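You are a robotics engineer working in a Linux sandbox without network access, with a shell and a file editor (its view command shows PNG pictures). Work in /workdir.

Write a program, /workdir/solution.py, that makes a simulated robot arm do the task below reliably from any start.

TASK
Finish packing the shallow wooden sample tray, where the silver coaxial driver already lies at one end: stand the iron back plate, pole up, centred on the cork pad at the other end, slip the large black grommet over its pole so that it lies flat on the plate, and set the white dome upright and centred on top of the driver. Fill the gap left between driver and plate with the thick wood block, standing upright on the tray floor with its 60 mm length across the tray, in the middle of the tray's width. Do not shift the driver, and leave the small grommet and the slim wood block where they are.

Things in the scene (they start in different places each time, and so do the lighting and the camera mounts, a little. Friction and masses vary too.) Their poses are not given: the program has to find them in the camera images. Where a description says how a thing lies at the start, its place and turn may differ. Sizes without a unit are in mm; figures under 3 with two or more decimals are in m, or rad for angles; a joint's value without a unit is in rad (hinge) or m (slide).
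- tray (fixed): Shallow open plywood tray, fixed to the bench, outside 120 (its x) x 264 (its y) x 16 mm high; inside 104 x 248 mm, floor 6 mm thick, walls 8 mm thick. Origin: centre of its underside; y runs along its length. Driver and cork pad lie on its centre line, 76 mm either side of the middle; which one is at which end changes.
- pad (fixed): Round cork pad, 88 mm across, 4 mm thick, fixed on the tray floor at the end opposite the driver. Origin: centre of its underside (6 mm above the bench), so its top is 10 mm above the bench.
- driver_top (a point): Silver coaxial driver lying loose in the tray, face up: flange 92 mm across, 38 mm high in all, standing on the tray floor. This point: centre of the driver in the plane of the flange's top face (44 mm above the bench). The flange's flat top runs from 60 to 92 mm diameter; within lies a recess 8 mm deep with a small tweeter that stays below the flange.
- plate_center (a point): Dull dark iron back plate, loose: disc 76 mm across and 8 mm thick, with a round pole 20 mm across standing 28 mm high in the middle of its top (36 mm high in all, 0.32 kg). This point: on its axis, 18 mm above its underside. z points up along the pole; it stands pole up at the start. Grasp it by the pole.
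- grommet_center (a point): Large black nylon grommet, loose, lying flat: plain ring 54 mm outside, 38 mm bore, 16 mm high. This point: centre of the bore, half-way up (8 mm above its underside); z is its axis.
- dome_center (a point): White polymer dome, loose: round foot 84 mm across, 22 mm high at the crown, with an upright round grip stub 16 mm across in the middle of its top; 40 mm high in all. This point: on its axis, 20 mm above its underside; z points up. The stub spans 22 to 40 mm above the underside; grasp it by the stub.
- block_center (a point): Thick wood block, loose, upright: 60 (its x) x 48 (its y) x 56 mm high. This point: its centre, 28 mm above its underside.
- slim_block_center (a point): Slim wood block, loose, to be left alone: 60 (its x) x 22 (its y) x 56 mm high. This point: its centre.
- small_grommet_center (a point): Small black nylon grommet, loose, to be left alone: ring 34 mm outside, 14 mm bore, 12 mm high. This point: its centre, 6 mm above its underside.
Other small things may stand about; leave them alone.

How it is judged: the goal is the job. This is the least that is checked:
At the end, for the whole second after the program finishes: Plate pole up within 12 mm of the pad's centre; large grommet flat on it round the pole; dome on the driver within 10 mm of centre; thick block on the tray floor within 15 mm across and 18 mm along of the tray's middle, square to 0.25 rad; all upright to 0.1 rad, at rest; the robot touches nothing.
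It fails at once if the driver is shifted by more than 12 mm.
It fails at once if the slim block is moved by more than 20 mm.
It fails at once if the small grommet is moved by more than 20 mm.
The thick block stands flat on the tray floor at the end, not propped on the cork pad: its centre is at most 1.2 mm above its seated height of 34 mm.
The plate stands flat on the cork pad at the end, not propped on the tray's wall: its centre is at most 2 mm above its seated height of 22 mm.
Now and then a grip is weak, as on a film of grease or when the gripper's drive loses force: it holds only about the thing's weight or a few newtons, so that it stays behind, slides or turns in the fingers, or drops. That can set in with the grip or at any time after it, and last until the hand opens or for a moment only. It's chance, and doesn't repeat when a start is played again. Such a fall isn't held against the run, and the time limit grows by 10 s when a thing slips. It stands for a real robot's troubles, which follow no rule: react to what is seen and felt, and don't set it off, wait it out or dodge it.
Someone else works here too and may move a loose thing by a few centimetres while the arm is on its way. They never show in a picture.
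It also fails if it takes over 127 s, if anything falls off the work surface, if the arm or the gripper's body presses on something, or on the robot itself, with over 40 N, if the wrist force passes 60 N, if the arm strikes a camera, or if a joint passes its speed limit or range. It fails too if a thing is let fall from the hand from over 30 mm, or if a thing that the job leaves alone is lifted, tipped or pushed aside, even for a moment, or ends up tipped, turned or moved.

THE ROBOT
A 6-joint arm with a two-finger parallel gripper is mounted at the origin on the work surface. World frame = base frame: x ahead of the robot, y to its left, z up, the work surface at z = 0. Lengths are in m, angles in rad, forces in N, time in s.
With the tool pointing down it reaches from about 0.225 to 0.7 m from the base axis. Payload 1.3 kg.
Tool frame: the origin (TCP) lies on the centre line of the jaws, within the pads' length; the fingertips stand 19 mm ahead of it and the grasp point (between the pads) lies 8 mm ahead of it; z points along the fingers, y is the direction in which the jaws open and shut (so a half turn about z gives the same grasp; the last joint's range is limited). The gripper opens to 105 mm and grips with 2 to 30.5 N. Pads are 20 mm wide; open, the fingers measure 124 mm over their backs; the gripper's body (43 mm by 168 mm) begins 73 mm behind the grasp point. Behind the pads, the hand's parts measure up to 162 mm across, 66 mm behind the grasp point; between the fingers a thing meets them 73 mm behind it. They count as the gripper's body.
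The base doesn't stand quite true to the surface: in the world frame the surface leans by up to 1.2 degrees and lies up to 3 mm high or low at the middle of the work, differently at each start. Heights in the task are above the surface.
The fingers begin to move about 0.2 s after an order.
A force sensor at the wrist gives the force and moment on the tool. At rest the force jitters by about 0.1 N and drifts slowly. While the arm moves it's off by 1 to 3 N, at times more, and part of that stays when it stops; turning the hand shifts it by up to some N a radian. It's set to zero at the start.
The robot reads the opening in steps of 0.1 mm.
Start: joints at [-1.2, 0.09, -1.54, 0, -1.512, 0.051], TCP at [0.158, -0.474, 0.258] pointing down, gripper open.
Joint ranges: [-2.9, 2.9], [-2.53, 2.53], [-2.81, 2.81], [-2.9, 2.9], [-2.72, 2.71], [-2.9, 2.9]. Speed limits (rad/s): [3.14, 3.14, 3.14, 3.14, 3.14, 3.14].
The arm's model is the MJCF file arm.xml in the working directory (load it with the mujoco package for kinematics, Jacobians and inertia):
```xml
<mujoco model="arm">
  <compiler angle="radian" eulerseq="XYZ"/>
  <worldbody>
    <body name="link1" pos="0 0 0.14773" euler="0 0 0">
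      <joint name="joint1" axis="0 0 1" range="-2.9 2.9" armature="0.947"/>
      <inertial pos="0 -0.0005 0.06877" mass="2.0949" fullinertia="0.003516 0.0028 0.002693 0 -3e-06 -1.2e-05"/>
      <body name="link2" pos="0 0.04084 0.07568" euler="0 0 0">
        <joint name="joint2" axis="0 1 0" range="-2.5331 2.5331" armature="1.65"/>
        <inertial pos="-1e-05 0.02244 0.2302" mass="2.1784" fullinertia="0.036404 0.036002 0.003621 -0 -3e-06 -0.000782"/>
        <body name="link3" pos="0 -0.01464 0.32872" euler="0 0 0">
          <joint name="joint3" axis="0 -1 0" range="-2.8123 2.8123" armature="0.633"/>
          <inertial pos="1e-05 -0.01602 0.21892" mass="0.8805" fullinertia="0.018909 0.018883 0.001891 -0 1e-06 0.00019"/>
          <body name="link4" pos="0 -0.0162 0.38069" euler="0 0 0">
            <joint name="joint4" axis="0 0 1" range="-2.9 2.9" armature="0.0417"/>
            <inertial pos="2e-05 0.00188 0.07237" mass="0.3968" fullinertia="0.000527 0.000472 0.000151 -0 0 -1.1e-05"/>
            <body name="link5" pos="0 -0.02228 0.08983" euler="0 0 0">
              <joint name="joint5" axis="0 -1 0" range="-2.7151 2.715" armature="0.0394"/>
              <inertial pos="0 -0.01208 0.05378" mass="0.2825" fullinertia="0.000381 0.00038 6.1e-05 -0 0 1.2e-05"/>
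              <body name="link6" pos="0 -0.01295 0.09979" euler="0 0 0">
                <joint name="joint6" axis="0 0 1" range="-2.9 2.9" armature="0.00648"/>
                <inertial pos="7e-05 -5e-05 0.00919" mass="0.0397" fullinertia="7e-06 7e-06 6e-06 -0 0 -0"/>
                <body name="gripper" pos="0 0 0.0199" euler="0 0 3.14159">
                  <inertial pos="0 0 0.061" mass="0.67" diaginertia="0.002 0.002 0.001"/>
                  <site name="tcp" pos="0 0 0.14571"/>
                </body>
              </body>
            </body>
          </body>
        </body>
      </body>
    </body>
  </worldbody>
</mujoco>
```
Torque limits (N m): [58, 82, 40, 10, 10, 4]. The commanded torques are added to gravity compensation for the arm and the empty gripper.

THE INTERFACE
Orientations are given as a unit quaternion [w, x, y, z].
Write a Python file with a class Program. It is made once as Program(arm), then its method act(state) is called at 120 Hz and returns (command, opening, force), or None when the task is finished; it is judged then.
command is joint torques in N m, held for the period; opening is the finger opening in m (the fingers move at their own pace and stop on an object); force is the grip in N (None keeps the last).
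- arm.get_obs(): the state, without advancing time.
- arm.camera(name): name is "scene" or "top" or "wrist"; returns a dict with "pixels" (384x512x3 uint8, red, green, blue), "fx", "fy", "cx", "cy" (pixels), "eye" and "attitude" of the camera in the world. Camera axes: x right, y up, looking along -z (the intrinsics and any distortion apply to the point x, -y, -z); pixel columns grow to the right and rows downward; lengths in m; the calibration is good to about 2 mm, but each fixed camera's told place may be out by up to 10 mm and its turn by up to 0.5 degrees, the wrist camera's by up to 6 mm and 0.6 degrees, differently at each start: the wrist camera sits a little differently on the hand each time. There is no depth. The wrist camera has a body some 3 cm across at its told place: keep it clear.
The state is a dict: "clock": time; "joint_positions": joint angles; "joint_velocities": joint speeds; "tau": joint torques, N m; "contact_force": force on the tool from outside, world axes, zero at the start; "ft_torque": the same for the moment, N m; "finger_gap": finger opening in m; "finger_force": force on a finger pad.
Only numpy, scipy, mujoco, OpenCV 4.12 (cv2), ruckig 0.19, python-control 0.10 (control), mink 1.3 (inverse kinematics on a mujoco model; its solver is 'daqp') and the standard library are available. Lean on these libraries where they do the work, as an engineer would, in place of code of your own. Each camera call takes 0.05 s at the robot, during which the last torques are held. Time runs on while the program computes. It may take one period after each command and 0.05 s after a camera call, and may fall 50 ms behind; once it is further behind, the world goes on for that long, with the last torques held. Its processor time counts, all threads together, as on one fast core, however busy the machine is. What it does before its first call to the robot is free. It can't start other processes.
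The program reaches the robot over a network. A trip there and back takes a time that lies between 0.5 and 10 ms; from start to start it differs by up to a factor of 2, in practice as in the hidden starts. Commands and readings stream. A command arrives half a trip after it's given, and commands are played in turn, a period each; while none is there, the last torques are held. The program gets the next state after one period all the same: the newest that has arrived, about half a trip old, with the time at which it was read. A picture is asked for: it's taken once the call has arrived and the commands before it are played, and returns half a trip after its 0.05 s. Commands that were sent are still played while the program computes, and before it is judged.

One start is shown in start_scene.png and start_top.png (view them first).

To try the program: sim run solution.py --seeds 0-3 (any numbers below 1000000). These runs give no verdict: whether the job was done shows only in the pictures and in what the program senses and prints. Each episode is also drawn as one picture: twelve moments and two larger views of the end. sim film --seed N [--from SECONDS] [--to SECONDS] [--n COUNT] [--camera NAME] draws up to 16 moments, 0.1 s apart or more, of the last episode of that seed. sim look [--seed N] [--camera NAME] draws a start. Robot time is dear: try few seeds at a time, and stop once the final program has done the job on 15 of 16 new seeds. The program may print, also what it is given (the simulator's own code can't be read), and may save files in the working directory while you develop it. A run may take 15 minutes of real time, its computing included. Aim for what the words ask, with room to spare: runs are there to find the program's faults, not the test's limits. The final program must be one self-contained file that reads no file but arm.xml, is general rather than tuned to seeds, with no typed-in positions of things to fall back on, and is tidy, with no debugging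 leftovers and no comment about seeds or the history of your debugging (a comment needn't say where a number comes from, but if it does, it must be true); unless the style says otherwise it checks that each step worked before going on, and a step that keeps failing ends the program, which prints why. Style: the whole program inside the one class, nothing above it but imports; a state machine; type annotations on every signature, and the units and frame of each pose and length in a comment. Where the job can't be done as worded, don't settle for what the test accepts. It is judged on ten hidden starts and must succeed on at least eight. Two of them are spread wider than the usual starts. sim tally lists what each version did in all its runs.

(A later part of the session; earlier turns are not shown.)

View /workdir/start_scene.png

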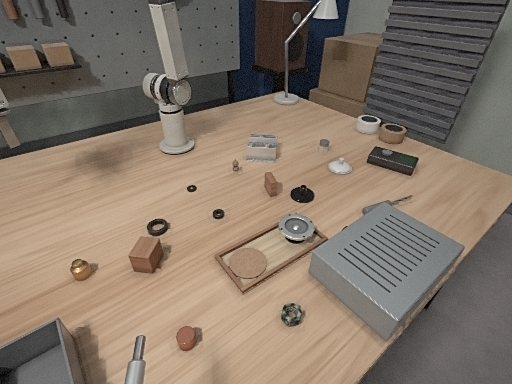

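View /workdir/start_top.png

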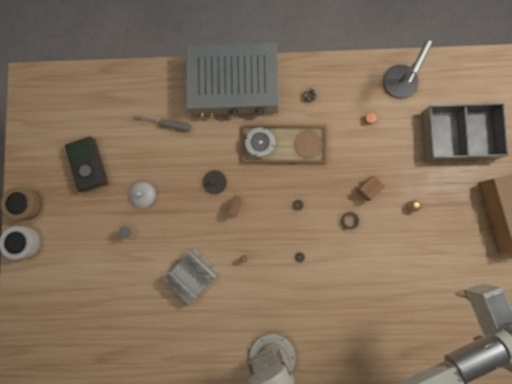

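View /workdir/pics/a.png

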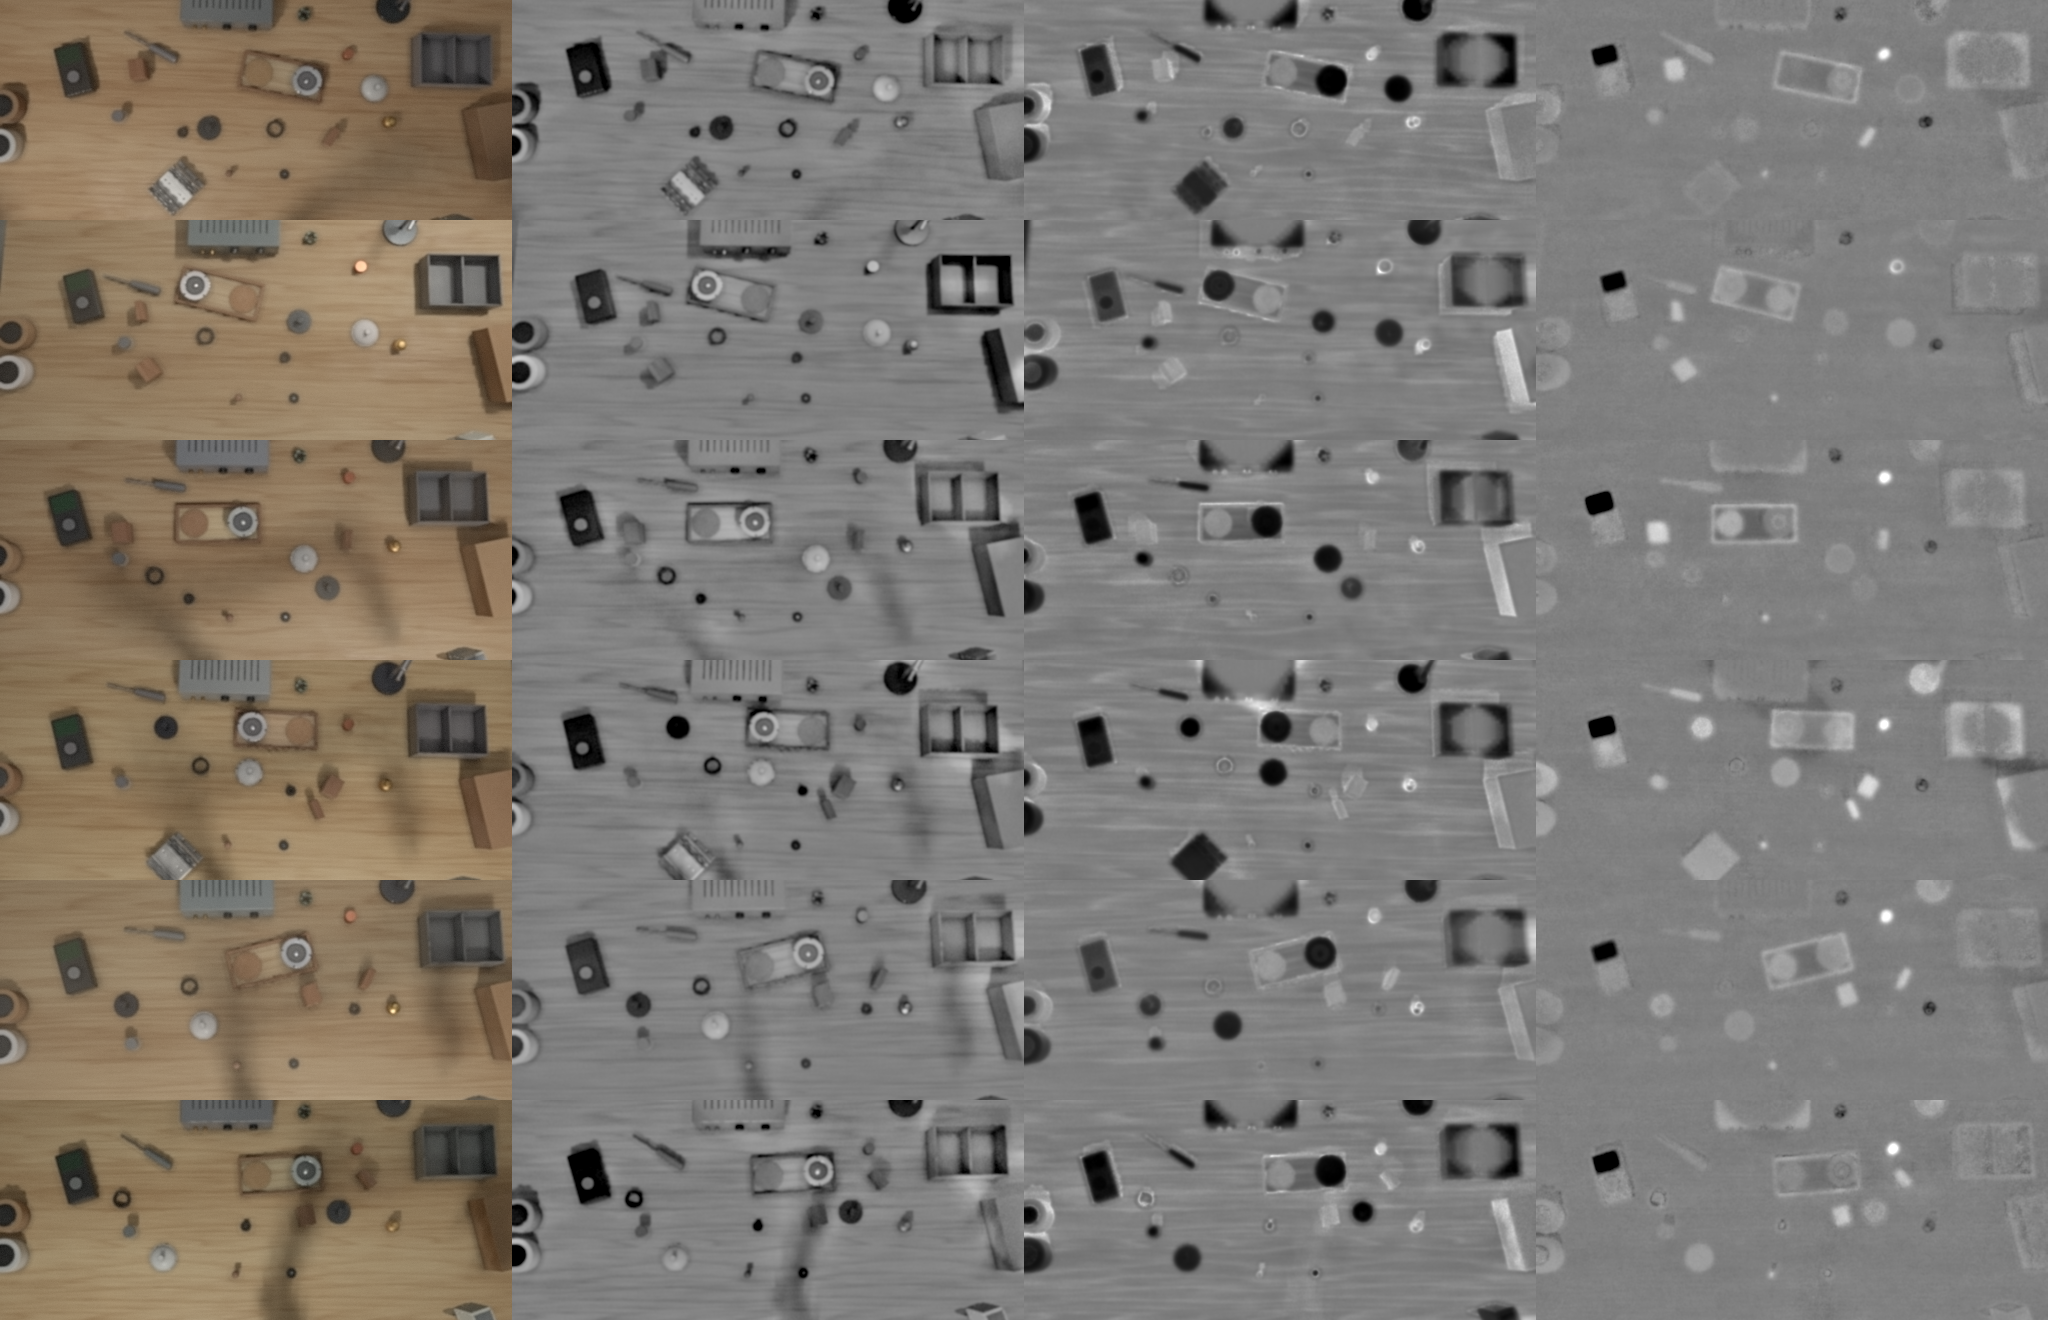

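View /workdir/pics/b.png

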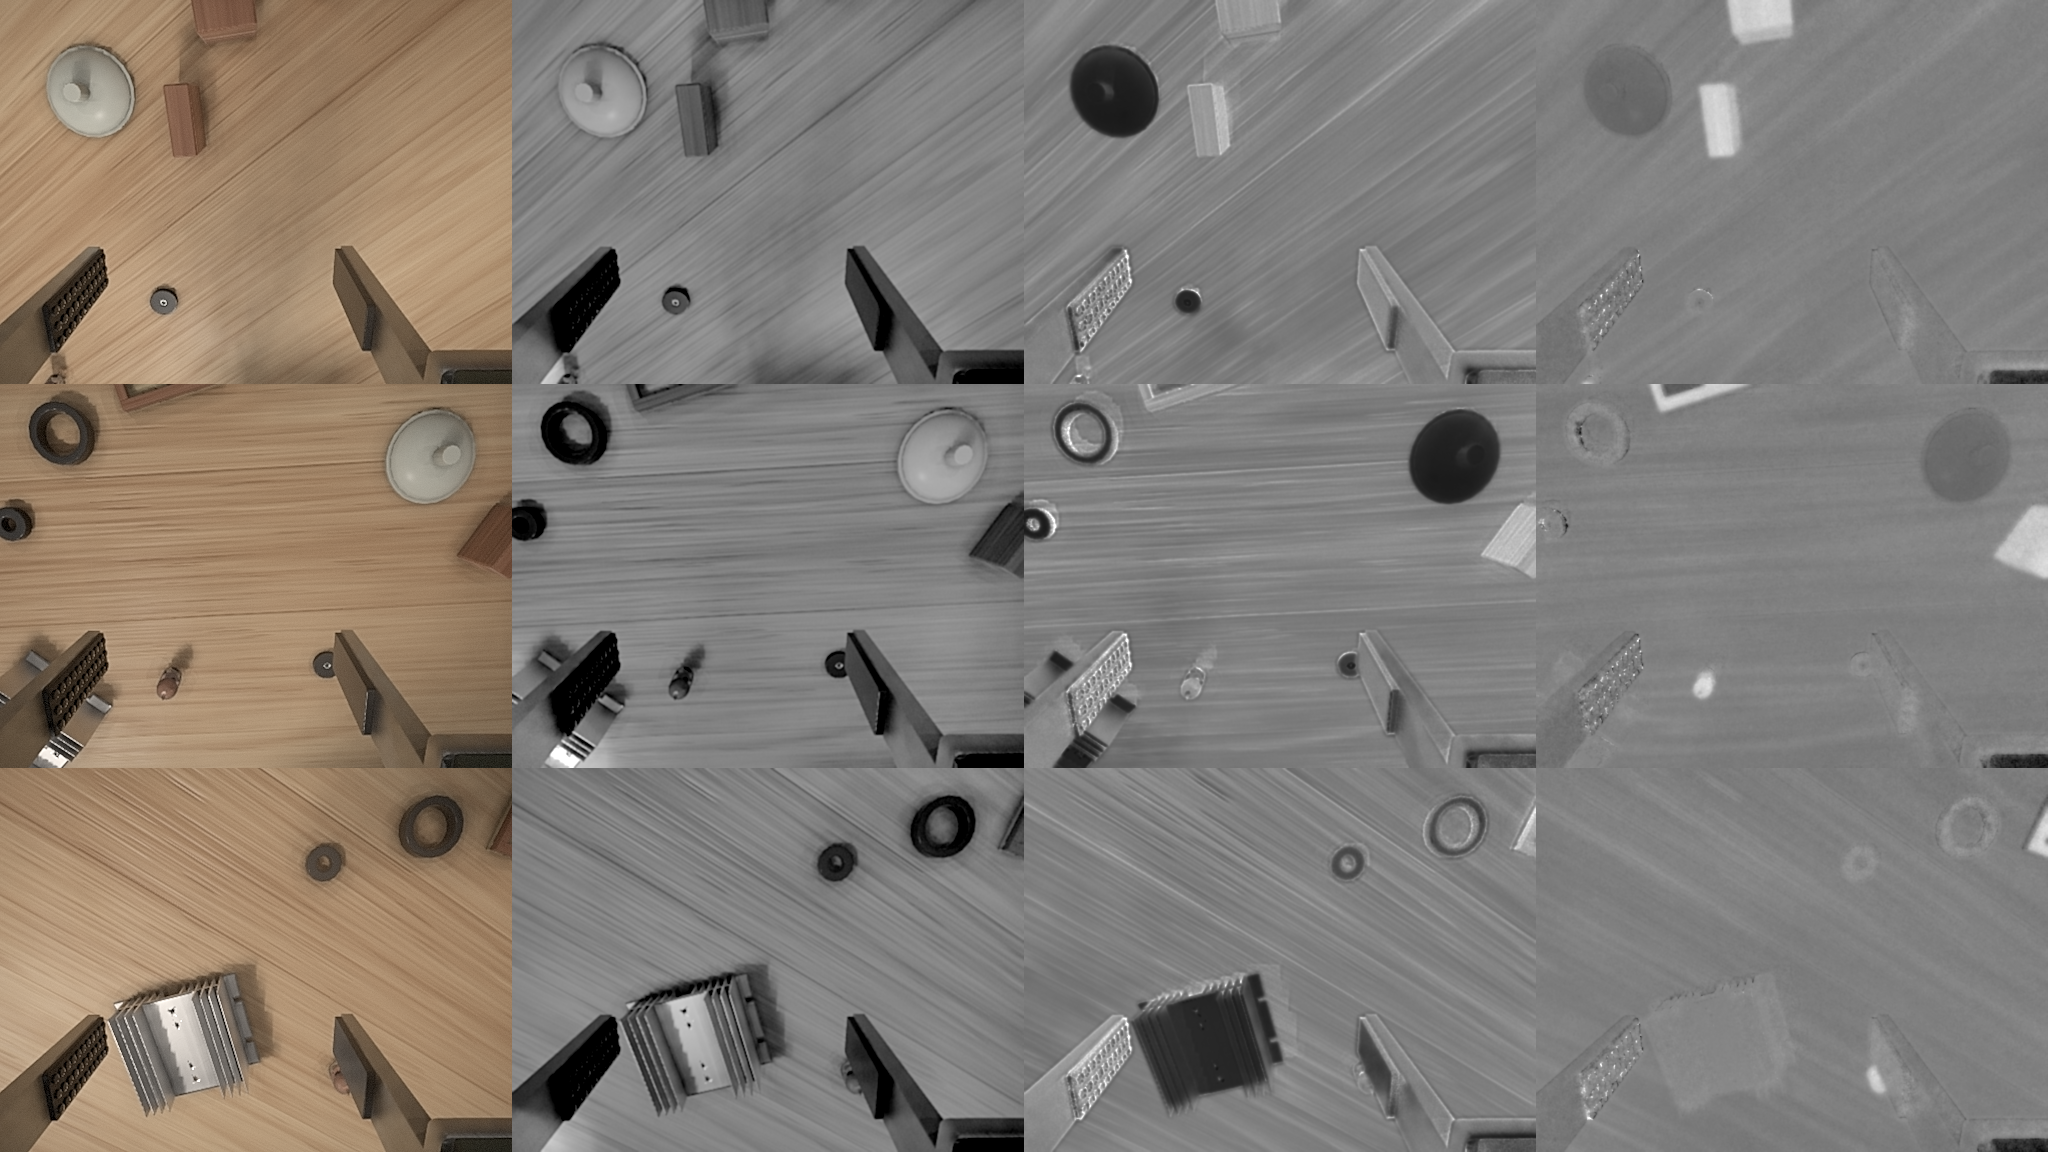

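```bash
cd /workdir; cat > dev/ctl.py <<'E'
# offline joint model (Coulomb + viscous friction, delay) for tuning the servo
import numpy as np, mujoco, sys
from collections import deque
np.set_printoptions(precision=2,suppress=True,linewidth=200)
m=mujoco.MjModel.from_xml_path('arm.xml'); m.opt.gravity[:]=0; d=mujoco.MjData(m)
F0=np.array([1.7,4.7,1.95,.45,.45,.15]); B0=np.array([1.4,4,.8,.4,.4,.17])
def run(fs,delay,kp,kd,ki,lam,v0,rest,ad,seed=0):
    rng=np.random.default_rng(seed)
    q=np.array([0,.6,-1.2,0,-1.3,0.]); v=np.zeros(6); r=q.copy(); refs=[]; ends=[]
    for k in range(8):
        q1=np.array([0,.6,-1.2,0,-1.3,0.])+rng.uniform(-1,1,6)*np.array([.6,.3,.3,.1,.3,1.2]) if k%2==0 else r+rng.uniform(-1,1,6)*np.array([.01,.08,.08,.003,.1,.02])
        T=1.3 if k%2==0 else 1.0
        for u in np.arange(1,int(T*120)+1)/int(T*120): refs.append(r+(q1-r)*(10*u**3-15*u**4+6*u**5))
        r=q1; refs+= [r]*30; ends.append(len(refs)-1)
    refs=np.array([q]*4+refs); V=np.gradient(refs,axis=0)*120; A=np.gradient(V,axis=0)*120
    buf=deque([np.zeros(6)]*delay); I=np.zeros(6); F=F0.copy(); M=np.zeros((6,6)); E=[];VV=[]
    for i in range(2,len(refs)):
        d.qpos[:]=q; d.qvel[:]=v; mujoco.mj_forward(m,d); mujoco.mj_fullM(m,d,M)
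        e=refs[i-2]-q; ed=V[i-2]-v+rng.normal(0,.0015,6)
        fb=M@(kp*e+kd*ed); mov=np.tanh(V[i]/v0)
        I+=ki*kp*np.diag(M)*e/120
        F=np.clip(F+ad*fb*mov/120,.4*F0,2*F0)
        tau=M@A[i]+d.qfrc_bias+fb+I+B0*V[i]+F*(mov+rest*(1-np.abs(mov))*np.tanh(e/lam))
        buf.append(tau); t=buf.popleft(); Mi=np.linalg.inv(M)
        for s in range(4):
            h=1/480; vf=v+h*Mi@(t-d.qfrc_bias-B0*fs*v); f=np.zeros(6)
            for it in range(4):
                for j in range(6):
                    n=np.clip(f[j]-vf[j]/(h*Mi[j,j]),-F0[j]*fs[j],F0[j]*fs[j]); vf+=h*Mi[:,j]*(n-f[j]); f[j]=n
            v=vf; q=q+h*v
        E.append(e); VV.append(v)
    E=np.abs(E)*1e3; return E.max(0),E[np.array(ends)][1:].max(0),np.abs(VV)[np.array(ends)].max(0)*1e3
lam=np.array([.5,.5,.5,2,2,4])*1e-3
for name,p in dict(a=(350,28,3,lam,.01,.6,2),b=(350,28,3,lam,.01,.0,2),c=(450,30,3,lam,.005,.7,4)).items():
  for fs in (.6,1,1.4):
    for dl in (2,3): print(name,fs,dl,*run(np.ones(6)*fs,dl,*p))
E
python dev/ctl.py
```

```bash
cd /workdir; cat > dev/top.py <<'E'
import numpy as np, cv2, pickle, time
from scipy.spatial.transform import Rotation as R
log,pics=pickle.load(open('data/probe_0.pkl','rb')); c=pics[0]
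K=np.array([[c['fx'],0,c['cx']],[0,c['fy'],c['cy']],[0,0,1]]); Rc=R.from_quat(c['attitude'],scalar_first=True).as_matrix()@np.diag([1,-1,-1]); P=K@np.c_[Rc.T,-Rc.T@c['eye']]
def colours(px):
    r,g,b=cv2.split(cv2.log(cv2.GaussianBlur(px.astype(np.float32),(0,0),0.7)+4))
    F=cv2.merge([(r+g+b)/3,b-r,.55*r-g+.45*b])
    s=cv2.resize(F,None,fx=.125,fy=.125,interpolation=cv2.INTER_AREA)
    mid=np.median(s[s[...,1]<-.25],axis=0)
    w=(np.abs(s-mid)<(.6,.15,.025)).all(2).astype(np.float32)[...,None]
    bg=(cv2.GaussianBlur(s*w,(0,0),3)+.01*mid)/(cv2.GaussianBlur(w,(0,0),3)[...,None]+.01)
    return F-cv2.resize(bg,F.shape[1::-1])
def memb(F):
    l,g,r=cv2.split(F); c=lambda x:np.clip(x,0,1)
    return dict(red=c((r-.3*np.maximum(g,0)-.01)/.06),grey=c(g/.35),white=c(g/.35)*c((l+.35)/.25),iron=c(g/.25)*c(-l/.25),black=c((-l-.1)/.7))
C=.003; O=np.array([.0,-.75]); N=(500,270)
def rect(m,z):
    H=P@np.array([[0,C,O[0]],[C,0,O[1]],[0,0,z],[0,0,1]])
    return cv2.warpPerspective(m,H,N,flags=cv2.WARP_INVERSE_MAP|cv2.INTER_LINEAR)
def ncc(m,sd):
    t=np.clip(.5-sd/(1.5*C),0,1).astype(np.float32); w=(sd<.012).astype(np.float32); w/=w.sum()
    t=t-(t*w).sum(); t/=np.sqrt((t*t*w).sum())
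    f=lambda a,k:cv2.filter2D(a,-1,k)
    return f(m,t*w)/np.sqrt(np.maximum(f(m*m,w)-f(m,w)**2,0)+.01)
def grid(r):
    a=np.arange(-int(r/C)-5,int(r/C)+6)*C; return np.meshgrid(a,a,indexing='ij')
def disc(r,ri=None):
    x,y=grid(r); q=np.hypot(x,y); return [q-r if ri is None else np.maximum(q-r,ri-q)]
def box(a,b):
    x,y=grid(np.hypot(a,b)); return [np.maximum(abs(x*np.cos(t)+y*np.sin(t))-a,abs(-x*np.sin(t)+y*np.cos(t))-b) for t in np.arange(12)*np.pi/12]
X,Y=np.meshgrid(O[0]+C*np.arange(N[1]),O[1]+C*np.arange(N[0]),indexing='ij'); rad=np.hypot(X,Y); ok=(rad>.2)&(rad<.73)
spec=dict(driver=('grey',disc(.046),(.04,.044)),dome=('white',disc(.042),(0,.005)),plate=('iron',disc(.038),(0,.008)),grommet=('black',disc(.027,.019),(.008,.008)),block=('red',box(.03,.024),(0,.056)))
outs=[]
for s in range(10,50):
    im=cv2.imread(f'data/top/{s}.png'); t0=time.time(); M=memb(colours(im[:,:,::-1])); txt=''
    # tray: wall outline round each grey disc
    for n,(ch,T,zs) in spec.items():
        m=np.minimum(*[rect(M[ch],z) for z in zs]); S=np.max([ncc(m,t) for t in T],0)*ok
        if n!='driver': S[np.hypot(X-dp[0],Y-dp[1])<.06]=0
        cand=[]
        for k in range(4):
            i=np.unravel_index(S.argmax(),S.shape); cand.append((S[i],X[i],Y[i])); S[np.hypot(X-X[i],Y-Y[i])<.05]=0
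        if n=='driver':
            red=rect(M['red'],.012); res=[]
            u=np.linspace(-1,1,20)
            loop=lambda a,b:np.r_[np.c_[u*0+a,u*b],np.c_[u*0-a,u*b],np.c_[u[::2]*a,u[::2]*0+b],np.c_[u[::2]*a,u[::2]*0-b]]-(0,.076)
            for sc,x,y in cand:
                a=np.arange(180)*np.pi/90
                def samp(p):
                    px=x+np.outer(np.cos(a),p[:,0])-np.outer(np.sin(a),p[:,1]); py=y+np.outer(np.sin(a),p[:,0])+np.outer(np.cos(a),p[:,1])
                    return cv2.remap(red,((py-O[1])/C).astype(np.float32),((px-O[0])/C).astype(np.float32),cv2.INTER_LINEAR).mean(1)
                v=samp(loop(.056,.128))-samp(loop(.07,.142)); res.append((v.max(),x,y,a[v.argmax()]))
            cand=sorted(res)[::-1]; dp=cand[0][1:]
            e=P@np.r_[dp[0]+.152*np.sin(dp[2]),dp[1]-.152*np.cos(dp[2]),.01,1]; cv2.circle(im,tuple(int(v) for v in e[:2]/e[2]),3,(255,0,255),-1)
        txt+=' %s %.2f %.2f'%(n,cand[0][0],cand[1][0])
        p=P@np.r_[cand[0][1:3],.02,1]; cv2.putText(im,n[:2],tuple(int(v) for v in p[:2]/p[2]),0,.5,(0,0,255),2)
    print(s,txt,'%.2f'%(time.time()-t0)); outs.append(im[70:270,60:460])
cv2.imwrite('pics/a.png',np.vstack([np.hstack(outs[i*5:i*5+5]) for i in range(8)]))
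E
python dev/top.py
```

View /workdir/pics/a.png

```text
a 0.6 2 [ 1.41  2.28  3.38  7.61  8.03 21.86] [ 0.36  0.75  0.89  1.64  2.19 13.76] [0.78 1.32 2.8  0.16 0.81 0.  ]
a 0.6 3 [ 1.72  2.8   4.13  8.86  9.43 23.09] [ 0.49  0.75  0.9   1.63  2.15 14.26] [0.99 1.43 1.25 0.   0.03 0.  ]
a 1 2 [1.63 1.28 2.13 6.03 4.3  7.97] [0.47 0.94 1.1  1.9  2.63 6.96] [1.53 0.   1.45 0.   0.   0.  ]
a 1 3 [1.92 1.65 2.32 6.56 4.67 7.31] [0.49 0.93 1.14 1.98 2.57 7.01] [1.22 0.   0.   0.   0.   0.  ]
a 1.4 2 [ 2.02  2.59  2.99  6.25  6.86 22.5 ] [ 0.61  1.05  1.29  2.41  2.9  14.11] [2.04 0.   2.57 0.   0.   0.  ]
a 1.4 3 [ 2.11  2.81  3.22  6.64  7.45 23.81] [ 0.62  1.06  1.29  2.5   2.83 14.01] [1.14 0.   0.93 0.   0.   0.  ]
b 0.6 2 [ 2.19  2.3   3.39  8.    8.06 24.35] [ 0.58  0.97  1.33  2.52  3.6  13.88] [ 2.5   0.    0.    0.    0.   12.55]
b 0.6 3 [ 2.58  2.81  4.12  8.95  9.45 25.99] [ 0.63  0.95  1.31  2.47  3.46 14.33] [2.92 0.   0.   0.   0.   9.93]
b 1 2 [2.57 1.71 3.46 6.41 7.65 8.12] [0.82 1.16 1.49 1.9  4.48 6.94] [3.9 0.  0.  0.  0.  0. ]
b 1 3 [3.   2.11 4.33 7.29 8.31 7.37] [0.84 1.14 1.51 1.98 4.52 6.99] [3.54 0.   0.   0.   0.   0.  ]
b 1.4 2 [ 3.01  2.6   4.66  7.02  9.29 22.5 ] [ 1.07  1.29  2.24  2.45  5.02 14.16] [4.97 0.   0.   0.   0.   0.  ]
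b 1.4 3 [ 3.5   2.82  5.82  7.7  10.03 23.81] [ 1.12  1.25  2.32  2.54  5.08 14.02] [4.77 0.   0.   0.   0.   0.  ]
c 0.6 2 [ 1.1   1.86  2.76  6.26  6.54 13.77] [0.3  0.42 0.51 1.51 1.12 7.25] [0.73 0.   0.   0.   0.   0.  ]
c 0.6 3 [ 1.47  2.43  3.55  7.85  8.2  15.44] [0.35 0.51 0.45 1.56 1.08 7.6 ] [0.99 0.   0.   0.   0.   0.  ]
c 1 2 [1.23 0.83 1.33 3.69 1.45 3.08] [0.4  0.5  0.63 1.73 1.24 2.32] [1.23 0.   0.   0.   0.   0.  ]
c 1 3 [1.59 1.1  1.81 4.11 1.78 3.48] [0.37 0.54 0.7  1.58 1.23 2.89] [1.14 0.   0.   0.   0.   0.  ]
c 1.4 2 [ 1.42  1.65  2.15  4.71  5.22 14.19] [0.5  0.56 0.74 2.68 1.28 7.7 ] [1.69 0.   0.   0.   0.   0.  ]
c 1.4 3 [ 1.79  1.94  2.59  5.11  5.82 15.4 ] [0.55 0.55 0.66 2.72 1.29 7.16] [0. 0. 0. 0. 0. 0.]
```

```text
10  driver 0.20 0.05 dome 0.94 0.55 plate 0.86 0.61 grommet 0.80 0.36 block 0.51 0.39 0.57
11  driver 0.02 0.01 dome 0.88 0.64 plate 0.53 0.50 grommet 0.79 0.46 block 0.71 0.34 0.55
12  driver 0.04 0.04 dome 0.93 0.60 plate 0.93 0.47 grommet 0.71 0.31 block 0.83 0.75 0.55
13  driver 0.10 0.08 dome 0.92 0.52 plate 0.88 0.57 grommet 0.71 0.36 block 0.68 0.16 0.57
14  driver 0.13 0.05 dome 0.92 0.66 plate 0.92 0.42 grommet 0.74 0.34 block 0.85 0.44 0.57
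15  driver 0.15 0.04 dome 0.91 0.56 plate 0.91 0.37 grommet 0.76 0.34 block 0.83 0.52 0.55
16  driver 0.29 0.07 dome 0.93 0.63 plate 0.87 0.41 grommet 0.73 0.38 block 0.86 0.70 0.53
17  driver 0.05 0.02 dome 0.55 0.43 plate 0.90 0.56 grommet 0.77 0.43 block 0.75 0.52 0.53
18  driver 0.34 0.04 dome 0.92 0.60 plate 0.90 0.54 grommet 0.72 0.35 block 0.87 0.57 0.55
19  driver 0.04 0.03 dome 0.92 0.62 plate 0.50 0.43 grommet 0.75 0.40 block 0.85 0.41 0.56
20  driver 0.24 0.04 dome 0.93 0.50 plate 0.89 0.56 grommet 0.78 0.32 block 0.86 0.72 0.52
21  driver 0.03 0.01 dome 0.91 0.69 plate 0.39 0.30 grommet 0.81 0.49 block 0.78 0.49 0.61
22  driver 0.16 0.05 dome 0.91 0.61 plate 0.95 0.48 grommet 0.77 0.41 block 0.87 0.57 0.57
23  driver 0.13 0.04 dome 0.93 0.67 plate 0.93 0.43 grommet 0.80 0.34 block 0.87 0.43 0.57
24  driver 0.12 0.04 dome 0.92 0.63 plate 0.86 0.58 grommet 0.74 0.39 block 0.85 0.55 0.59
25  driver 0.02 0.01 dome 0.91 0.66 plate 0.82 0.49 grommet 0.72 0.35 block 0.45 0.35 0.61
26  driver 0.08 0.02 dome 0.93 0.69 plate 0.90 0.50 grommet 0.77 0.39 block 0.67 0.38 0.59
27  driver 0.29 0.10 dome 0.88 0.61 plate 0.93 0.40 grommet 0.68 0.32 block 0.90 0.53 0.62
28  driver 0.18 0.05 dome 0.90 0.51 plate 0.90 0.46 grommet 0.77 0.38 block 0.87 0.58 0.59
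29  driver 0.06 0.03 dome 0.58 0.56 plate 0.91 0.53 grommet 0.81 0.37 block 0.69 0.34 0.59
30  driver 0.25 0.04 dome 0.92 0.62 plate 0.86 0.47 grommet 0.77 0.37 block 0.89 0.66 0.57
31  driver 0.38 0.09 dome 0.93 0.62 plate 0.89 0.49 grommet 0.79 0.36 block 0.88 0.54 0.61
32  driver 0.24 0.04 dome 0.91 0.64 plate 0.95 0.51 grommet 0.80 0.39 block 0.88 0.55 0.43
33  driver 0.07 0.05 dome 0.92 0.49 plate 0.95 0.70 grommet 0.77 0.45 block 0.83 0.60 0.51
34  driver 0.14 0.06 dome 0.92 0.53 plate 0.89 0.44 grommet 0.70 0.28 block 0.83 0.48 0.61
35  driver 0.18 0.02 dome 0.92 0.63 plate 0.85 0.60 grommet 0.77 0.31 block 0.84 0.48 0.59
36  driver 0.10 0.01 dome 0.91 0.55 plate 0.93 0.42 grommet 0.76 0.37 block 0.79 0.55 0.59
37  driver 0.11 0.03 dome 0.91 0.57 plate 0.86 0.58 grommet 0.80 0.49 block 0.86 0.53 0.59
38  driver 0.13 0.03 dome 0.90 0.68 plate 0.88 0.44 grommet 0.75 0.34 block 0.86 0.56 0.60
39  driver 0.16 0.03 dome 0.92 0.62 plate 0.88 0.41 grommet 0.78 0.37 block 0.82 0.56 0.61
40  driver 0.25 0.06 dome 0.91 0.55 plate 0.89 0.60 grommet 0.78 0.42 block 0.88 0.58 0.62
41  driver 0.14 0.03 dome 0.93 0.67 plate 0.92 0.43 grommet 0.80 0.31 block 0.81 0.57 0.59
42  driver 0.18 0.04 dome 0.93 0.61 plate 0.88 0.45 grommet 0.71 0.32 block 0.83 0.68 0.59
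43  driver 0.11 0.03 dome 0.92 0.60 plate 0.93 0.60 grommet 0.86 0.39 block 0.84 0.45 0.59
44  driver 0.03 0.03 dome 0.91 0.60 plate 0.87 0.55 grommet 0.70 0.39 block 0.77 0.48 0.61
45  driver 0.46 0.07 dome 0.89 0.50 plate 0.95 0.56 grommet 0.76 0.40 block 0.89 0.60 0.59
46  driver 0.10 0.03 dome 0.90 0.61 plate 0.92 0.54 grommet 0.77 0.35 block 0.80 0.45 0.56
47  driver 0.21 0.04 dome 0.93 0.63 plate 0.94 0.58 grommet 0.81 0.30 block 0.86 0.58 0.56
48  driver 0.36 0.04 dome 0.91 0.60 plate 0.93 0.48 grommet 0.73 0.39 block 0.91 0.60 0.49
49  driver 0.12 0.02 dome 0.89 0.55 plate 0.81 0.58 grommet 0.78 0.35 block 0.78 0.41 0.52
```

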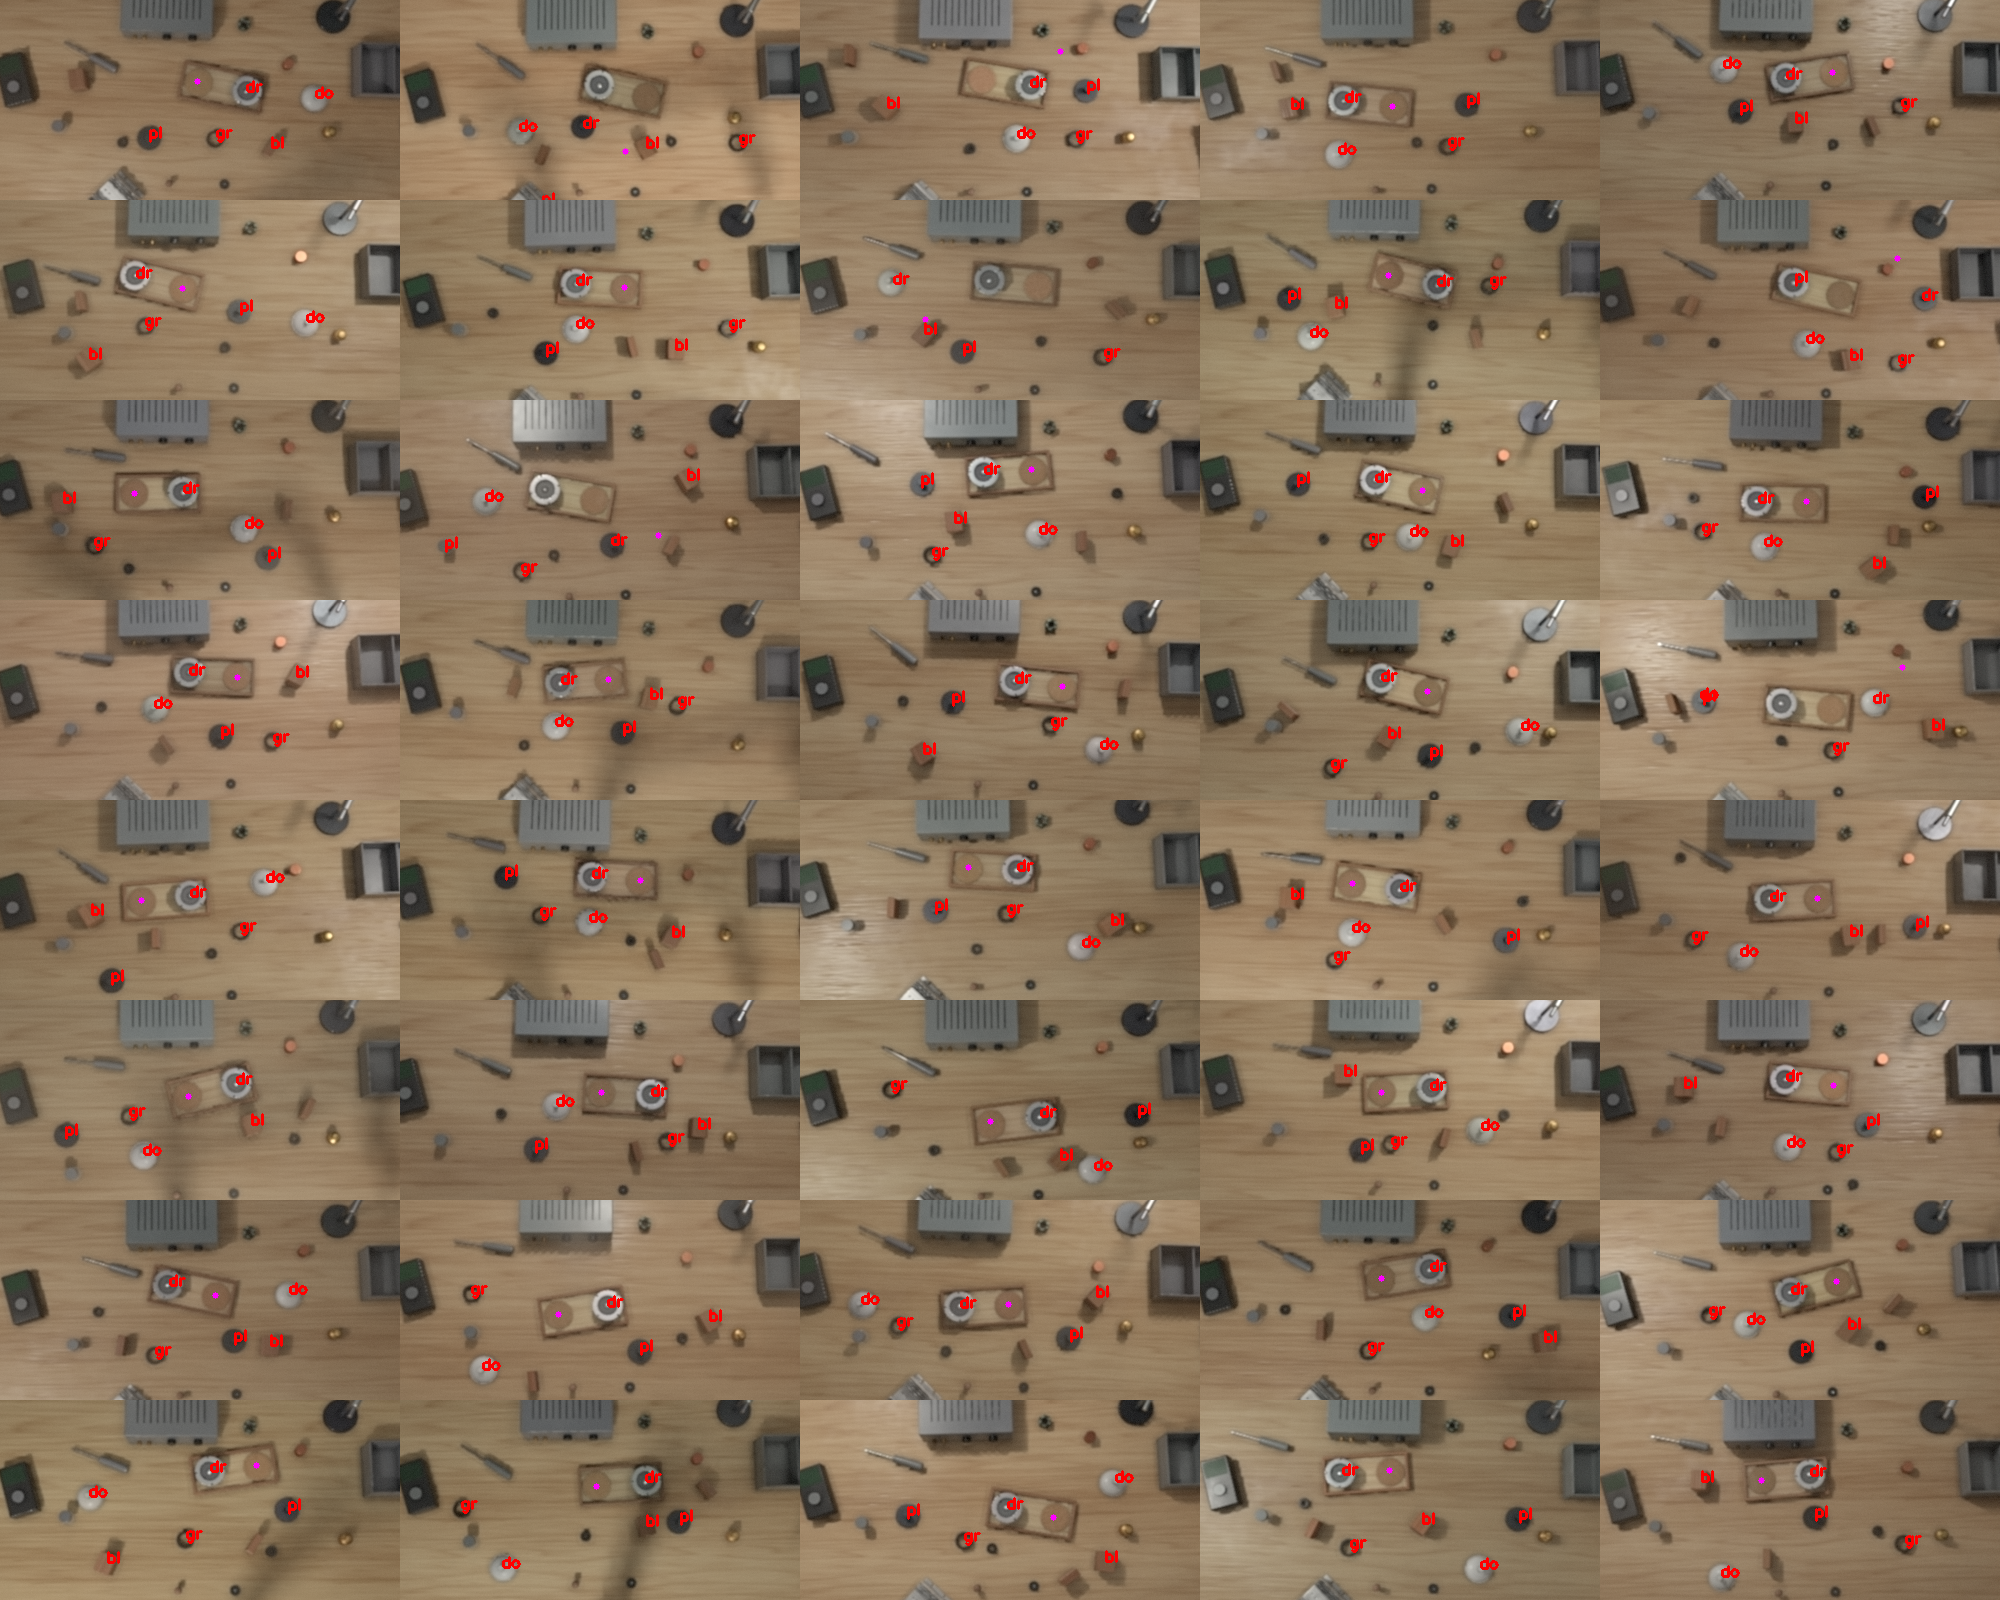

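```bash
cd /workdir; sed -n '1,/^def memb/p' dev/top.py | head -n -1 > /tmp/t.py; cat >> /tmp/t.py <<'E'
rows=[]
for s in [11,12,17,19,21,25,29,44]:
    im=cv2.imread(f'data/top/{s}.png'); D=colours(im[:,:,::-1])
    fs=[np.clip(128+D[...,0]*150,0,255),np.clip(128+D[...,1]*300,0,255),np.clip(128+D[...,2]*2000,0,255)]
    rows.append(np.hstack([im[110:270,90:430]]+[cv2.cvtColor(f.astype(np.uint8),cv2.COLOR_GRAY2BGR)[110:270,90:430] for f in fs]))
cv2.imwrite('pics/a.png',cv2.resize(np.vstack(rows),None,fx=1.45,fy=1.45))
E
python /tmp/t.py
```

View /workdir/pics/a.png

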